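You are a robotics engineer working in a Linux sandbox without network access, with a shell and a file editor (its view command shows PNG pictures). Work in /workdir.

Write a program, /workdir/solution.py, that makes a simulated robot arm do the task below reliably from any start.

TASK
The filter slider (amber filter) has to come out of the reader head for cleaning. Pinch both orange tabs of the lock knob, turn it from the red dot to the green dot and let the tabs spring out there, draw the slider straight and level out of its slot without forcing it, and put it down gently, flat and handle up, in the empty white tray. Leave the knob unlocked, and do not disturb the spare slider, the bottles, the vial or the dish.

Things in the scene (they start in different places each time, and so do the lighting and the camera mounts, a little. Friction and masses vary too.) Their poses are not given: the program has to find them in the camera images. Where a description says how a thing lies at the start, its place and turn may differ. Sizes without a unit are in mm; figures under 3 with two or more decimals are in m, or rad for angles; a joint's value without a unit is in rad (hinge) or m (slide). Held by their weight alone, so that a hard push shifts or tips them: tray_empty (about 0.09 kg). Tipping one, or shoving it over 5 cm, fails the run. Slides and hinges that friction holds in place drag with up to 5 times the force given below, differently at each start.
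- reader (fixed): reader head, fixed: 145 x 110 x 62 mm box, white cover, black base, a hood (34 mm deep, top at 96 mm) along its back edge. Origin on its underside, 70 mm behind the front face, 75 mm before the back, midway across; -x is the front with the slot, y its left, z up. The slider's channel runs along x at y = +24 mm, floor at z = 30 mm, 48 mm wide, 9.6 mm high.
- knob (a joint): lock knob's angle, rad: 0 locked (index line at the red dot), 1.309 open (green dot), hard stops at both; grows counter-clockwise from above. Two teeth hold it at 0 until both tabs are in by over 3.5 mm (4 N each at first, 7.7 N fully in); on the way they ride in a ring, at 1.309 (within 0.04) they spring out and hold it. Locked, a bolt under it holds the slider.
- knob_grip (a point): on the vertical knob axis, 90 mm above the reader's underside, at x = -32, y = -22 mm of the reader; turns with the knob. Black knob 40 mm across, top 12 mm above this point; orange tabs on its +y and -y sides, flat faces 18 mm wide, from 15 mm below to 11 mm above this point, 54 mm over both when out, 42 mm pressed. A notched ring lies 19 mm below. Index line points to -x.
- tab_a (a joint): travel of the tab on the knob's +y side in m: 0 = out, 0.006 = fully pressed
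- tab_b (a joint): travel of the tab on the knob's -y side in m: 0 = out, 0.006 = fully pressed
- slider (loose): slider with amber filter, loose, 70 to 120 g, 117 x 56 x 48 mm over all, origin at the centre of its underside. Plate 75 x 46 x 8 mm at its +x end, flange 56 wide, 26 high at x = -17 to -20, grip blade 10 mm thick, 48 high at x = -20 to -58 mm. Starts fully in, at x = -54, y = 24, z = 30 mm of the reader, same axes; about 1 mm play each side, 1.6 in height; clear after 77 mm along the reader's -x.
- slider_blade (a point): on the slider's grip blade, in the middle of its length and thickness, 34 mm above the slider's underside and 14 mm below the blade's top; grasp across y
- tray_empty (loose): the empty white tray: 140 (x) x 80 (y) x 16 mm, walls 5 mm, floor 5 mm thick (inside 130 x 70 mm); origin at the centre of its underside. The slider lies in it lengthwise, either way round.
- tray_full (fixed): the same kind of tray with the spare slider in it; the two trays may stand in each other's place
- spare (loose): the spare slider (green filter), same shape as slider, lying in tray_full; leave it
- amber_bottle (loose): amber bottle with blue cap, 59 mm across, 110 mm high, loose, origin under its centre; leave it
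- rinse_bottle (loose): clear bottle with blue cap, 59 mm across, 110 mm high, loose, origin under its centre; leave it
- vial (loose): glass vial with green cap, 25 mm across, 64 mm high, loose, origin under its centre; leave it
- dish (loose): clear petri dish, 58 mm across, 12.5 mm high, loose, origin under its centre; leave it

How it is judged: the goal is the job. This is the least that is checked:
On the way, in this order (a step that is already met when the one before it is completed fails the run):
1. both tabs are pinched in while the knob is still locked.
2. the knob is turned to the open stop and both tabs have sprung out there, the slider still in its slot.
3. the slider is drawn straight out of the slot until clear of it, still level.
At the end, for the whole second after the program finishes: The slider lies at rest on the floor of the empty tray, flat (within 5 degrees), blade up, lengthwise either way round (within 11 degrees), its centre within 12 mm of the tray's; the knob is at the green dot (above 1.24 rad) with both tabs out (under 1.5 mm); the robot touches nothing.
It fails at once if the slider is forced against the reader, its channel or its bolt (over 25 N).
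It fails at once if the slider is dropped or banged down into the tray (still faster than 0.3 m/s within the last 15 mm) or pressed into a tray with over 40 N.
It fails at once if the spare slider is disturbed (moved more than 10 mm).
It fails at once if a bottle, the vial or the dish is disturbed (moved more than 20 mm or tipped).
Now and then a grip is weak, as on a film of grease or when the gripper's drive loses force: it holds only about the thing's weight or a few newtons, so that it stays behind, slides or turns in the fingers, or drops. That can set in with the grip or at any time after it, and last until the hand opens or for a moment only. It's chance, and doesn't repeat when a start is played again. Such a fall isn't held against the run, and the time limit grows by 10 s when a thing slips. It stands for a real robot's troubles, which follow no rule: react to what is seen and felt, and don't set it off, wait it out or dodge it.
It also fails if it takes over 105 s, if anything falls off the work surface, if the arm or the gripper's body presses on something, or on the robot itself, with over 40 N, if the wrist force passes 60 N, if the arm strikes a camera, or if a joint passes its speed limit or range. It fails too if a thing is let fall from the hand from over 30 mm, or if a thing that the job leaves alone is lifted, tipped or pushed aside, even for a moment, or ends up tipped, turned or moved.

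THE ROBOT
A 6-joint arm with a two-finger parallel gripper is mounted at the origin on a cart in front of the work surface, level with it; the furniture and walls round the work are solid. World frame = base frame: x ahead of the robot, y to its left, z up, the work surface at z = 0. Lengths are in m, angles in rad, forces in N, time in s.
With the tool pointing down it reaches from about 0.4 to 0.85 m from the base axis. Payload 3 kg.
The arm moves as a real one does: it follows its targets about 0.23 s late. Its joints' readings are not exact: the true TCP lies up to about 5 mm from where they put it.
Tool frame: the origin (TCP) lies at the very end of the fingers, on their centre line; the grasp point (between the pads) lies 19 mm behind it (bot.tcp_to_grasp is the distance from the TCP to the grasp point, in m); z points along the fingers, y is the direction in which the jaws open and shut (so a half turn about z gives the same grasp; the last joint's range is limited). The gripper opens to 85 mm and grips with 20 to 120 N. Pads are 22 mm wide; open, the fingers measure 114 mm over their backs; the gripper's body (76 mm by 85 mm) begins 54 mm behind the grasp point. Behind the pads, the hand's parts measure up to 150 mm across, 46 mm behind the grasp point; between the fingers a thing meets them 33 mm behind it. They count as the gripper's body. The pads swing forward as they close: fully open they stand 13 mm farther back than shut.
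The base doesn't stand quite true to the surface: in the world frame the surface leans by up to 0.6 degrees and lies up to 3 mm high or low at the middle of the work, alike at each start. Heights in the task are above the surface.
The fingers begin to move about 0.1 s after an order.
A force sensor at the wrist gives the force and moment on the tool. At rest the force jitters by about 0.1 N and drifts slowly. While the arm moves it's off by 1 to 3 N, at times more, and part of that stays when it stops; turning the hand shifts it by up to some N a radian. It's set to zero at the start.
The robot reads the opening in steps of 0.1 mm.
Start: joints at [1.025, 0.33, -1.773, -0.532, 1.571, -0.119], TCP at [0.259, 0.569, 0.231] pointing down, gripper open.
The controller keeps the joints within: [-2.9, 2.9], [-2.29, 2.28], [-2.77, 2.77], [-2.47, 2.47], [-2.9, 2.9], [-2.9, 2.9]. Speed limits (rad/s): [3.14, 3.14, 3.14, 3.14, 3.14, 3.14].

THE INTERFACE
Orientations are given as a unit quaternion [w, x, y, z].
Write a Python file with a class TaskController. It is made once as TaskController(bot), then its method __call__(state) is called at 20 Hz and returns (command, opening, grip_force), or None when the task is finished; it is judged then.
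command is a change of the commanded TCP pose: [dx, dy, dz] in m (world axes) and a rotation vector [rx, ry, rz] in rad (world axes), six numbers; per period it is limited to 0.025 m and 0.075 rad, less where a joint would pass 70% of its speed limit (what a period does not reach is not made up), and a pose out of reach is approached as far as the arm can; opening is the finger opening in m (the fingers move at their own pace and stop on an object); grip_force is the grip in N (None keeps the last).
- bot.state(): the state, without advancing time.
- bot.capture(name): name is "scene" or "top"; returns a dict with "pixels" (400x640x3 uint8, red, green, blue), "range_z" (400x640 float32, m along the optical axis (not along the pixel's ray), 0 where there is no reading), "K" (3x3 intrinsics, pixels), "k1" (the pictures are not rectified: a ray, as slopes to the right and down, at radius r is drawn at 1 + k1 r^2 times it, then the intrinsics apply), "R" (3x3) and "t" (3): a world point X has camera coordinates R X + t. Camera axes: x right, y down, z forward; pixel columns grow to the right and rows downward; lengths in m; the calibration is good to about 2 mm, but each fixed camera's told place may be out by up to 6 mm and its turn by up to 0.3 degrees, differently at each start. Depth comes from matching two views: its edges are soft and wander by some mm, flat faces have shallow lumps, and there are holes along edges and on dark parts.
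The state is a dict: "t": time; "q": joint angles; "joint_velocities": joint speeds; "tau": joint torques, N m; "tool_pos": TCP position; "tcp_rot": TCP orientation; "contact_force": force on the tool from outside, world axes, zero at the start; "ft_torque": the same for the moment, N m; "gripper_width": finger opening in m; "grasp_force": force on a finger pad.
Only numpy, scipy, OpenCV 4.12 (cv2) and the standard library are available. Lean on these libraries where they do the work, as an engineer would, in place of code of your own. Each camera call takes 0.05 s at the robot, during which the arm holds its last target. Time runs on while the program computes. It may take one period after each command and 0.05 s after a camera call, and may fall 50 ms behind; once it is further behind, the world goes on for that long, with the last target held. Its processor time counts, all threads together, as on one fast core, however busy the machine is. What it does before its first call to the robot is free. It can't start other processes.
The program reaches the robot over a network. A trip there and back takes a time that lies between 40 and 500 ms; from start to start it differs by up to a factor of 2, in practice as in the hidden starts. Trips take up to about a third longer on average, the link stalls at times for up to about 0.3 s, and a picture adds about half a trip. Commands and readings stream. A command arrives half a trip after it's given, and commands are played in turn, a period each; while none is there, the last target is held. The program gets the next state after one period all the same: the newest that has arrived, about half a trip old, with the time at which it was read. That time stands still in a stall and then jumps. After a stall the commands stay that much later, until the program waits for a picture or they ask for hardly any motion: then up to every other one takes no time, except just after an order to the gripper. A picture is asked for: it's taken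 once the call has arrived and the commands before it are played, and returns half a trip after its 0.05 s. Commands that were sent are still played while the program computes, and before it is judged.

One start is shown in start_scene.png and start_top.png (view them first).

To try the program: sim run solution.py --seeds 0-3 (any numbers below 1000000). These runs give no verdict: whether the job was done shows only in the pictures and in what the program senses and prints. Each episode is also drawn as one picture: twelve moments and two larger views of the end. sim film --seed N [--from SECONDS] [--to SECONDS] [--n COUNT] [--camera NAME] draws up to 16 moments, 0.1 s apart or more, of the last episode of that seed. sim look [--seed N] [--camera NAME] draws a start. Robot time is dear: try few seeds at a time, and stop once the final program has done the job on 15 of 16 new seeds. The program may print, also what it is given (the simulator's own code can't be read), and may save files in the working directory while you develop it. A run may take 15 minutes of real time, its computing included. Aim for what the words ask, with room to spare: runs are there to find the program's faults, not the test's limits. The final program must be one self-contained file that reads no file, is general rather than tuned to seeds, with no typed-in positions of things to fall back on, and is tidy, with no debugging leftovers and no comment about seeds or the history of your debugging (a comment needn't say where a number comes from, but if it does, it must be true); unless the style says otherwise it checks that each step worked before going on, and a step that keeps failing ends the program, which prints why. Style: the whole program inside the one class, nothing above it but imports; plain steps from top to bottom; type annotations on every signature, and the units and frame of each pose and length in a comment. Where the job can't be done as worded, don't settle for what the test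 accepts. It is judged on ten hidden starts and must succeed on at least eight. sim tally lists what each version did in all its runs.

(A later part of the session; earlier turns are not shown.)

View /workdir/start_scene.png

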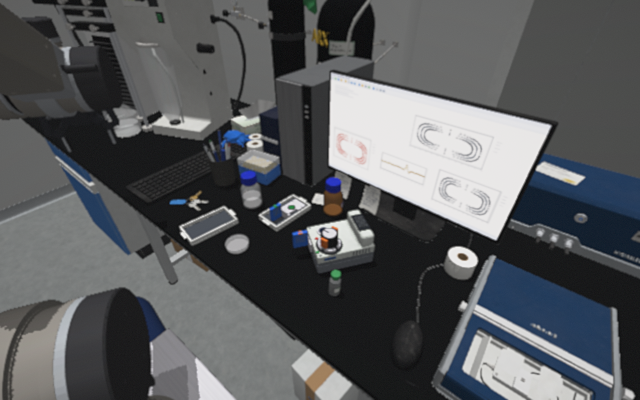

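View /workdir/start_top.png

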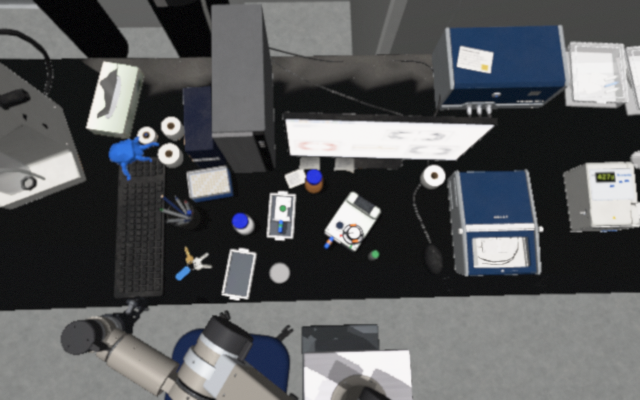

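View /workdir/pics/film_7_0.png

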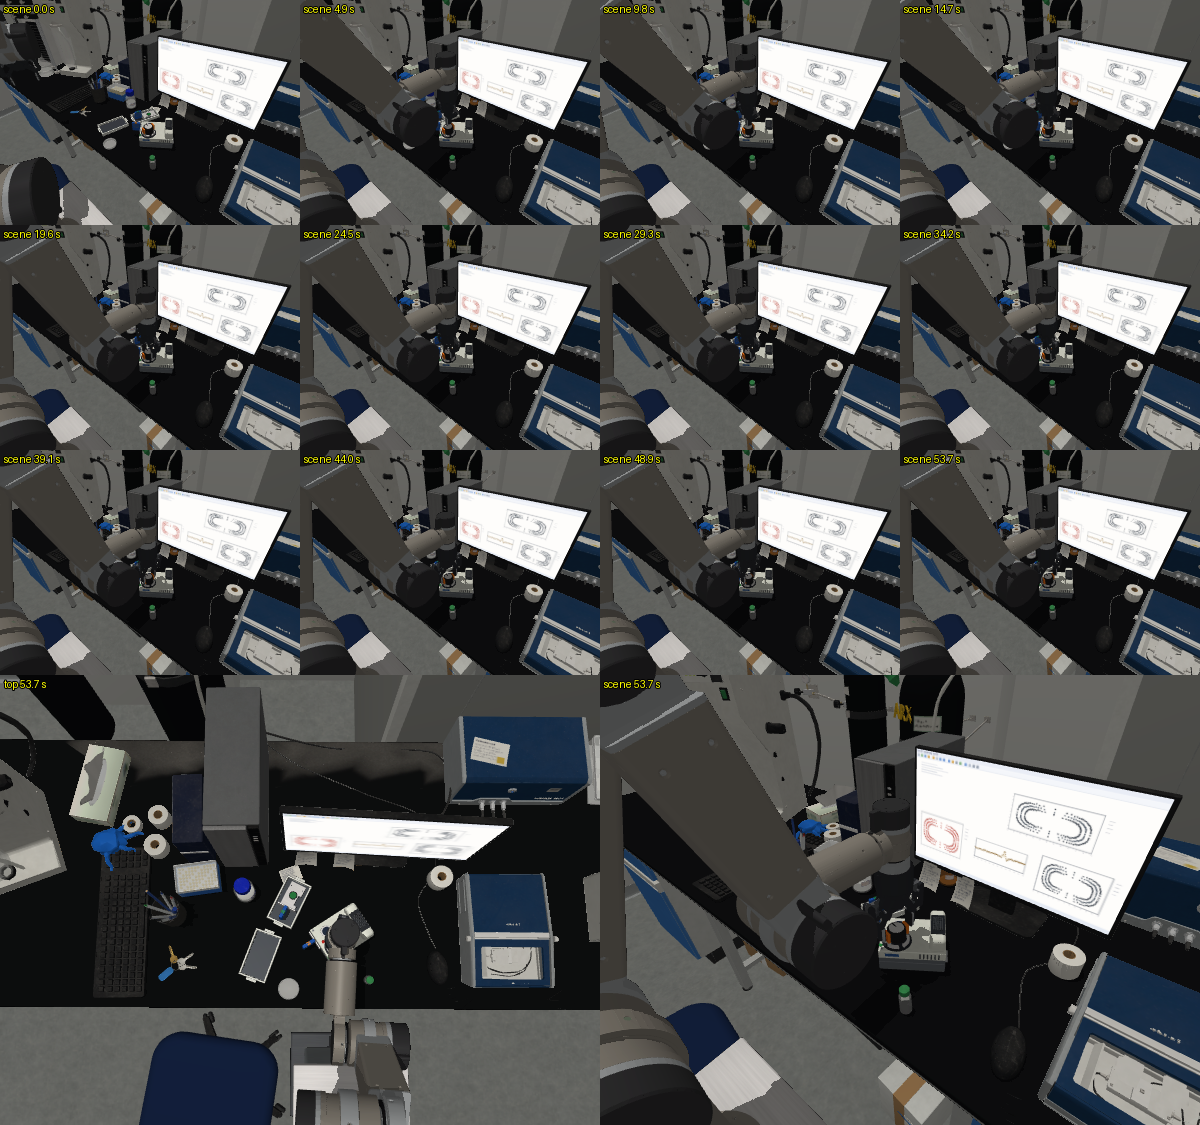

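```bash
cd /workdir; cat > solution.py <<'E'
from collections import deque
from collections.abc import Generator
from typing import Any

import cv2
import numpy as np
from scipy import ndimage, optimize
from scipy.spatial.transform import Rotation


class TaskController:
    PERIOD = 0.05
    LAG = 1.0
    OPEN = 0.085
    LIGHT_GRIP, FIRM_GRIP = 20.0, 40.0
    TRAVEL_Z = 0.19
    KNOB = np.array([-0.032, -0.022, 0.082])
    LOCKED_YAW = -np.pi / 4
    KNOB_TURN = 1.309
    KNOB_WIDTH, PRESSED_WIDTH = 0.040, 0.042
    SLOT = np.array([-0.054, 0.024, 0.030])
    GRIP = np.array([-0.037, 0.0, 0.017])
    READER_LOOK = (
        ((-120, 83, -64, 64), 62, 0.0), ((-70, 75, -55, 55), 62, 1.0),
        ((-83, -64, -64, 64), np.nan, 0.5), ((32, 84, -65, 65), np.nan, 0.7),
        ((44, 83, -64, 64), 96, 0.0), ((44, 75, -54, 54), 96, 1.0), ((44, 75, -28, 28), 96, 0.25),
        ((-32, 24, 11), 62, 0.2), ((-32, -22, 36), np.nan, 0.5),
        ((-32, -22, 20), 102, 0.1), ((-32, -22, 17), 102, 0.95),
        ((-120, -78, 12, 36), 78, 0.0), ((-112, -78, 19, 29), 78, (0.15, 0.4, 0.9)),
        ((-98, -88, 19, 29), 78, (1.0, 0.6, 0.3)))
    TRAY_LOOK = (
        ((-77, 77, -47, 47), 16, 0.0), ((-77, 77, -15, 15), 16, 1.0),
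        ((-70, 70, -40, 40), 16, 1.0), ((-65, 65, -35, 35), 16, 0.4))

    def __init__(self, bot: Any) -> None:
        cv2.setNumThreads(1)
        self.bot = bot
        self.reader_model = self.paint(self.READER_LOOK)
        self.tray_model = self.paint(self.TRAY_LOOK)
        self.state = bot.state()
        self.sent_pos = np.array(self.state["tool_pos"])
        self.sent_rot = Rotation.from_quat(self.state["tcp_rot"], scalar_first=True)
        self.bench_rot, self.bench_origin = Rotation.identity(), np.zeros(3)
        self.cameras = {}
        self.target = self.hand_pose()
        self.opening, self.grip_force = self.OPEN, self.LIGHT_GRIP
        self.wrenches = deque(maxlen=4)
        self.wrench_zero = np.zeros(6)
        self.steps = self.job()

    def __call__(self, state: dict) -> tuple[np.ndarray, float, float] | None:
        self.state = state
        self.wrenches.append(np.r_[state["contact_force"], state["ft_torque"]])
        try:
            next(self.steps)
        except StopIteration:
            return None
        except RuntimeError as reason:
            print(f"Stopped: {reason}")
            return None
        pos = self.bench_rot.apply(self.target[:3]) + self.bench_origin
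        rot = self.bench_rot * Rotation.from_euler("xz", [np.pi, self.target[3]])
        command = np.r_[pos - self.sent_pos, (rot * self.sent_rot.inv()).as_rotvec()]
        self.sent_pos, self.sent_rot = pos, rot
        return command, self.opening, self.grip_force

    def job(self) -> Generator:
        self.survey()
        yield from self.feel_knob()
        yield from self.turn_knob()
        yield from self.grasp_slider(self.compose(self.reader, self.SLOT))
        yield from self.draw_slider()
        yield from self.carry()
        yield from self.set_down()

    def survey(self) -> None:
        views = {name: self.bot.capture(name) for name in ("top", "scene")}
        planes = []
        for name, view in views.items():
            planes.append(self.fit_bench(view))
            rot, origin = self.plane_frame(planes[-1])
            self.cameras[name] = {"R": view["R"] @ rot.as_matrix(), "t": view["t"] + view["R"] @ origin}
            view.update(self.cameras[name])
        self.bench_rot, self.bench_origin = self.plane_frame(np.mean(planes, axis=0))
        self.target = self.hand_pose()
        score, self.reader = self.find(views["top"], self.reader_model, 2 * np.pi)
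        score, self.tray = self.find(views["top"], self.tray_model, np.pi)
        score, from_side = self.refine(views["scene"], self.reader_model, self.reader)
        gap = (from_side - self.reader)[:3]
        self.cameras["scene"]["t"] = self.cameras["scene"]["t"] + self.cameras["scene"]["R"] @ gap
        self.shift_survey(gap / 2)

    def shift_survey(self, shift: np.ndarray) -> None:
        self.reader[:3] += shift
        self.tray[:3] += shift
        for camera in self.cameras.values():
            camera["t"] = camera["t"] - camera["R"] @ shift

    def knob_pose(self, angle: float) -> np.ndarray:
        return self.compose(self.reader, self.KNOB, self.LOCKED_YAW + angle)

    def feel_knob(self) -> Generator:
        yield from self.move(self.at_height(self.knob_pose(np.pi / 2), self.TRAVEL_Z), 0.3)
        yield from self.pinch(np.pi / 2, self.KNOB_WIDTH, 0.0)
        yield from self.let_go(self.OPEN)
        for _ in range(4):
            offset = yield from self.pinch(0.0, self.PRESSED_WIDTH, 0.002)
            if abs(offset) < 0.0008:
                return
            yield from self.let_go(0.062)

    def let_go(self, opening: float) -> Generator:
        self.opening = opening
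        yield from self.wait(0.4)

    def pinch(self, angle: float, width: float, rise: float) -> Generator:
        yield from self.move(self.knob_pose(angle), 0.12)
        yield from self.tare()
        across = self.axis(self.target[3] + np.pi / 2)
        yield from self.move(self.target, opening=width + 0.012, seconds=(self.opening - width - 0.012) / 0.04)
        yield from self.move(self.target + [0, 0, rise, 0], opening=width - 0.002, seconds=0.6)
        self.opening = width - 0.012
        yield from self.wait(self.LAG + 0.2)
        push = self.wrench()[:3] @ across
        slack = max(self.state["gripper_width"] - width, 0.0) / 2
        offset = np.sign(push) * slack + push / 40e3
        felt = (self.hand_pose() - self.knob_pose(angle))[:3] @ across + offset
        self.shift_survey(felt * across)
        return offset

    def turn_knob(self) -> Generator:
        yield from self.move(self.target + [0, 0, 0, self.KNOB_TURN + 0.04], seconds=2.5)
        yield from self.wait(self.LAG)
        yield from self.move(self.target - [0, 0, 0.0015, 0.02], opening=0.051, seconds=0.6)
        yield from self.wait(self.LAG + 0.2)
        yield from self.let_go(0.07)
        yield from self.move(self.at_height(self.target, 0.125), 0.1)

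    def grasp_slider(self, slider: np.ndarray) -> Generator:
        grip = self.compose(slider, self.GRIP)
        yield from self.move(self.at_height(grip, self.target[2]), 0.12, opening=0.03)
        yield from self.wait(0.2)
        yield from self.move(grip, 0.08)
        yield from self.tare()
        yield from self.move(grip, opening=0.015, seconds=0.4)
        while self.opening > 0.004:
            self.opening -= 0.006 * self.PERIOD
            yield from self.give_way()
        self.opening = 0.0
        self.grip_force = self.FIRM_GRIP
        for _ in range(30):
            yield from self.give_way()

    def draw_slider(self) -> Generator:
        out = -self.axis(self.reader[3])
        drawn = 0.0
        self.target[2] += 0.001
        while drawn < 0.087:
            step = min(0.002 + 2 * drawn, 0.014) * self.PERIOD
            drawn += step
            self.target[:3] += step * out
            yield from self.give_way()
            if np.linalg.norm(self.wrench()[:3]) > 15:
                raise RuntimeError("binds")
        yield from self.wait(self.LAG)

    def carry(self) -> Generator:
        goal = self.compose(self.tray, self.GRIP + [0, 0, 0.030])
        yield from self.move(self.at_height(self.target, 0.16), 0.12)
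        yield from self.move(self.at_height(goal, 0.16), 0.2)
        yield from self.move(goal, 0.12)
        yield from self.wait(self.LAG)

    def set_down(self) -> Generator:
        goal = self.compose(self.tray, self.GRIP + [0, 0, 0.005])
        yield from self.move(goal + [0, 0, 0.005, 0], 0.02)
        yield from self.tare()
        while self.wrench()[2] < 1.5 and self.target[2] > goal[2] - 0.006:
            self.target[2] -= 0.0012 * self.PERIOD
            yield
        self.target[2] = self.hand_pose()[2]
        yield from self.wait(0.5)
        yield from self.move(self.target, opening=0.026, seconds=0.6)
        yield from self.wait(0.4)
        yield from self.move(self.at_height(self.target, self.TRAVEL_Z), 0.12)
        yield from self.move(self.at_height(self.knob_pose(0.8), self.TRAVEL_Z) - [0, 0.15, 0, 0], 0.3)
        yield from self.wait(0.3)

    def hand_pose(self) -> np.ndarray:
        to_bench = self.bench_rot.inv()
        x_axis = (to_bench * Rotation.from_quat(self.state["tcp_rot"], scalar_first=True)).apply([1, 0, 0])
        return np.r_[to_bench.apply(self.state["tool_pos"] - self.bench_origin), np.arctan2(x_axis[1], x_axis[0])]

    def wrench(self) -> np.ndarray:
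        return self.wrenches[-1] - self.wrench_zero

    def tare(self) -> Generator:
        yield from self.wait(self.LAG + 0.2)
        self.wrench_zero = np.mean(self.wrenches, axis=0)

    def wait(self, seconds: float) -> Generator:
        for _ in range(round(seconds / self.PERIOD)):
            yield

    def give_way(self) -> Generator:
        force = self.wrench()[:3]
        excess = force - np.clip(force, -1.5, 1.5)
        self.target[:3] += excess * [4e-5, 4e-5, 2.5e-5] * self.PERIOD
        yield

    def move(self, goal: np.ndarray, speed: float = 0.1, opening: float | None = None, seconds: float = 0.3) -> Generator:
        start, change = self.target.copy(), goal - self.target
        widths = [self.opening] * 2 if opening is None else [max(self.opening, 0), opening]
        seconds = max(seconds, np.linalg.norm(change[:3]) / speed, abs(change[3]) / 0.9, self.PERIOD)
        for share in np.linspace(0, 1, int(np.ceil(seconds / self.PERIOD)) + 1)[1:]:
            eased = share * share * (3 - 2 * share)
            self.target = start + eased * change
            self.opening = float(np.interp(eased, [0, 1], widths))
            yield

    @staticmethod
    def axis(yaw: float) -> np.ndarray:
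        return np.array([np.cos(yaw), np.sin(yaw), 0.0])

    @staticmethod
    def at_height(pose: np.ndarray, z: float) -> np.ndarray:
        return np.array([pose[0], pose[1], z, pose[3]])

    @staticmethod
    def place(pose: np.ndarray, points: np.ndarray) -> np.ndarray:
        return points @ Rotation.from_euler("z", pose[3]).as_matrix().T + pose[:3]

    def compose(self, pose: np.ndarray, point: np.ndarray, yaw: float = 0.0) -> np.ndarray:
        return np.r_[self.place(pose, point), pose[3] + yaw]

    @staticmethod
    def plane_frame(plane: np.ndarray) -> tuple[Rotation, np.ndarray]:
        return Rotation.from_rotvec([plane[1], -plane[0], 0.0]), np.array([0.0, 0.0, plane[2]])

    def look(self, name: str) -> dict:
        return self.bot.capture(name) | self.cameras[name]

    @staticmethod
    def cloud(view: dict) -> np.ndarray:
        rows, cols = np.nonzero(view["range_z"])
        pixels = np.c_[cols, rows].astype(float)[:, None]
        slopes = cv2.undistortPoints(pixels, view["K"], np.array([view["k1"], 0, 0, 0]))[:, 0]
        return (np.c_[slopes, np.ones(len(rows))] * view["range_z"][rows, cols, None] - view["t"]) @ view["R"]

    def fit_bench(self, view: dict) -> np.ndarray:
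        points = self.cloud(view)[::7]
        points = points[(np.abs(points[:, 2]) < 0.03) & (np.abs(np.hypot(*points[:, :2].T) - 0.72) < 0.38)]
        terms = np.c_[points[:, :2], np.ones(len(points))]

        def misfit(plane: np.ndarray) -> np.ndarray:
            return terms @ plane - points[:, 2]

        return optimize.least_squares(misfit, np.zeros(3), loss="cauchy", f_scale=0.003).x

    @staticmethod
    def project(view: dict, points: np.ndarray) -> np.ndarray:
        seen = points @ view["R"].T + view["t"]
        slopes = seen[..., :2] / seen[..., 2:]
        slopes *= 1 + view["k1"] * np.sum(slopes ** 2, axis=-1, keepdims=True)
        return np.moveaxis(slopes * np.diag(view["K"])[:2] + view["K"][:2, 2], -1, 0)[::-1]

    def colours_at(self, view: dict, points: np.ndarray) -> np.ndarray:
        where = self.project(view, points)
        return np.stack([ndimage.map_coordinates(view["pixels"][..., k], where, np.float32, order=1)
                         for k in range(3)], axis=-1) / 255

    @staticmethod
    def paint(patches: tuple) -> tuple[np.ndarray, np.ndarray]:
        y, x = np.mgrid[-124.5:125, -124.5:125]
        z, colours = np.full(x.shape, np.nan), np.zeros((*x.shape, 3), np.float32)
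        for shape, height, colour in patches:
            if len(shape) == 4:
                inside = (x > shape[0]) & (x < shape[1]) & (y > shape[2]) & (y < shape[3])
            else:
                inside = np.hypot(x - shape[0], y - shape[1]) < shape[2]
            z[inside], colours[inside] = height, colour
        return np.dstack([x, y, z]) / 1000, cv2.GaussianBlur(colours, (0, 0), 2.5)

    def find(self, view: dict, model: tuple, yaw_span: float) -> tuple[float, np.ndarray]:
        points, colours = model
        cell, size = 0.005, 50
        middle = (size - 1) / 2
        y, x = np.mgrid[-0.7:0.7:cell, 0.15:0.95:cell]
        plan = self.colours_at(view, np.dstack([x, y, np.full(x.shape, np.nanmean(points[..., 2]))])).mean(axis=2)
        stamp = np.dstack([colours.mean(axis=2), np.isfinite(points[..., 2])]).astype(np.float32)
        stamp = cv2.resize(stamp, (size, size), interpolation=cv2.INTER_AREA)
        best, pose = -np.inf, np.zeros(4)
        for yaw in np.arange(-yaw_span / 2, yaw_span / 2, 0.1):
            turned = cv2.warpAffine(stamp, cv2.getRotationMatrix2D((middle, middle), -np.degrees(yaw), 1), (size, size))
            scores = cv2.matchTemplate(plan, turned[..., 0], cv2.TM_CCOEFF_NORMED, mask=np.uint8(turned[..., 1] > 0.5))
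            _, score, _, (col, row) = cv2.minMaxLoc(np.nan_to_num(scores, posinf=0))
            if score > best:
                best, pose = score, np.array([x[row, col] + middle * cell, y[row, col] + middle * cell, 0.0, yaw])
        return self.refine(view, model, pose)

    def refine(self, view: dict, model: tuple, guess: np.ndarray) -> tuple[float, np.ndarray]:
        points, colours = (layer[::2, ::2].reshape(-1, 3) for layer in model)
        used = np.isfinite(points[:, 2])
        points, colours = points[used], colours[used].ravel()

        def seen(fit: np.ndarray) -> np.ndarray:
            return self.colours_at(view, self.place(np.insert(fit[:3], 2, guess[2]), points)).ravel()

        def misfit(fit: np.ndarray) -> np.ndarray:
            return seen(fit) - fit[3] * colours - fit[4]

        def slopes(fit: np.ndarray) -> np.ndarray:
            moved = [(seen(fit[:3] + step) - seen(fit[:3] - step)) / (2 * step.sum()) for step in np.diag([5e-4, 5e-4, 5e-3])]
            return np.column_stack([*moved, -colours, -np.ones(len(colours))])

        fit = optimize.least_squares(misfit, [*guess[[0, 1, 3]], 0.85, 0.07], slopes, loss="soft_l1", f_scale=0.08,
                                     x_scale=[1e-3, 1e-3, 0.02, 0.1, 0.1], max_nfev=25, ftol=1e-4).x
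        return float(np.corrcoef(seen(fit), colours)[0, 1]), np.insert(fit[:3], 2, guess[2])
E
cat > tail.py <<'E'

import pickle, inspect
np.set_printoptions(precision=4,suppress=True,linewidth=200)
Base=TaskController
class TaskController(Base):
    def __init__(s,bot):
        s.log=[];s.snaps=[];s.last='';super().__init__(bot)
    def survey(s):
        super().survey(); s.id='%d_%d'%(s.reader[0]*1e3,abs(s.reader[3])*1e2);print('id',s.id,s.reader,s.tray)
    def shift_survey(s,d):
        print('shift',d*1e3,'w',s.state['gripper_width'],s.wrench()[:3]);super().shift_survey(d)
    def __call__(s,st):
        r=super().__call__(st)
        g=s.steps;n=[]
        while g is not None and inspect.isgenerator(g): n.append(g.__name__);g=g.gi_yieldfrom
        tag=n[1] if len(n)>1 else 'end'
        s.log.append(dict(st,pos=s.sent_pos,rot=s.sent_rot.as_quat(scalar_first=True),op=s.opening,tag=tag,contact_force=s.wrench()[:3],ft_torque=s.wrench()[3:]))
        if tag!=s.last:
            print('%.1f'%st['t'],tag);s.last=tag
            if tag in('carry','set_down','end'): s.snaps.append(dict(tag=tag,top=s.look('top'),scene=s.look('scene'),hand=s.hand_pose(),reader=s.reader.copy(),tray=s.tray.copy()))
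        if r is None: pickle.dump(s.log,open(f'data/log_{s.id}.pkl','wb'));pickle.dump(s.snaps,open(f'data/snap_{s.id}.pkl','wb'))
        return r
E
cat solution.py tail.py > dev.py; sim run dev.py --seeds 1-2
```

```text
seed 1: ran (60.06 s, 0.71 s of it while the program computed)
  peaks (forces smoothed over 0.04 s; joint_speed as a share of its limit): {'wrist_N': 45.01, 'joint_speed': 0.41}
  printed:
    shift [ 3.448  -4.0311  0.    ] w 0.085392 [0. 0. 0.]
    id 585_47 [ 0.5859 -0.0885  0.     -0.4766] [0.6565 0.1641 0.     0.0255]
    0.0 feel_knob
    shift [ 1.2759 -3.9999 -0.    ] w 0.040464 [ 28.3231 -35.0502  -3.9185]
    shift [3.1631 1.009  0.    ] w 0.042048 [18.6394  8.4445 16.5486]
    14.7 turn_knob
    20.9 grasp_slider
    27.7 draw_slider
    35.5 carry
    40.6 set_down
    57.6 end
seed 2: ran (30.81 s, 0.69 s of it while the program computed)
  peaks (forces smoothed over 0.04 s; joint_speed as a share of its limit): {'wrist_N': 28.93, 'joint_speed': 0.43}
  printed:
    shift [-4.4341  1.8184  0.    ] w 0.085392 [0. 0. 0.]
    id 525_94 [ 0.5253 -0.14    0.     -0.9489] [ 0.5068  0.3657  0.     -0.2466]
    0.0 feel_knob
    shift [-0.4291 -2.6019 -0.    ] w 0.039456 [ -4.0177 -22.9364  13.8611]
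    shift [ 2.5798 -0.4255  0.    ] w 0.042192 [11.6195  2.7882 24.607 ]
    14.6 turn_knob
    20.8 grasp_slider
    27.5 draw_slider
    Stopped: binds
    28.4 end
seed 1 drawn, picture: /workdir/pics/film_9_1.png
seed 2 drawn, picture: /workdir/pics/film_9_2.png
2 run
```

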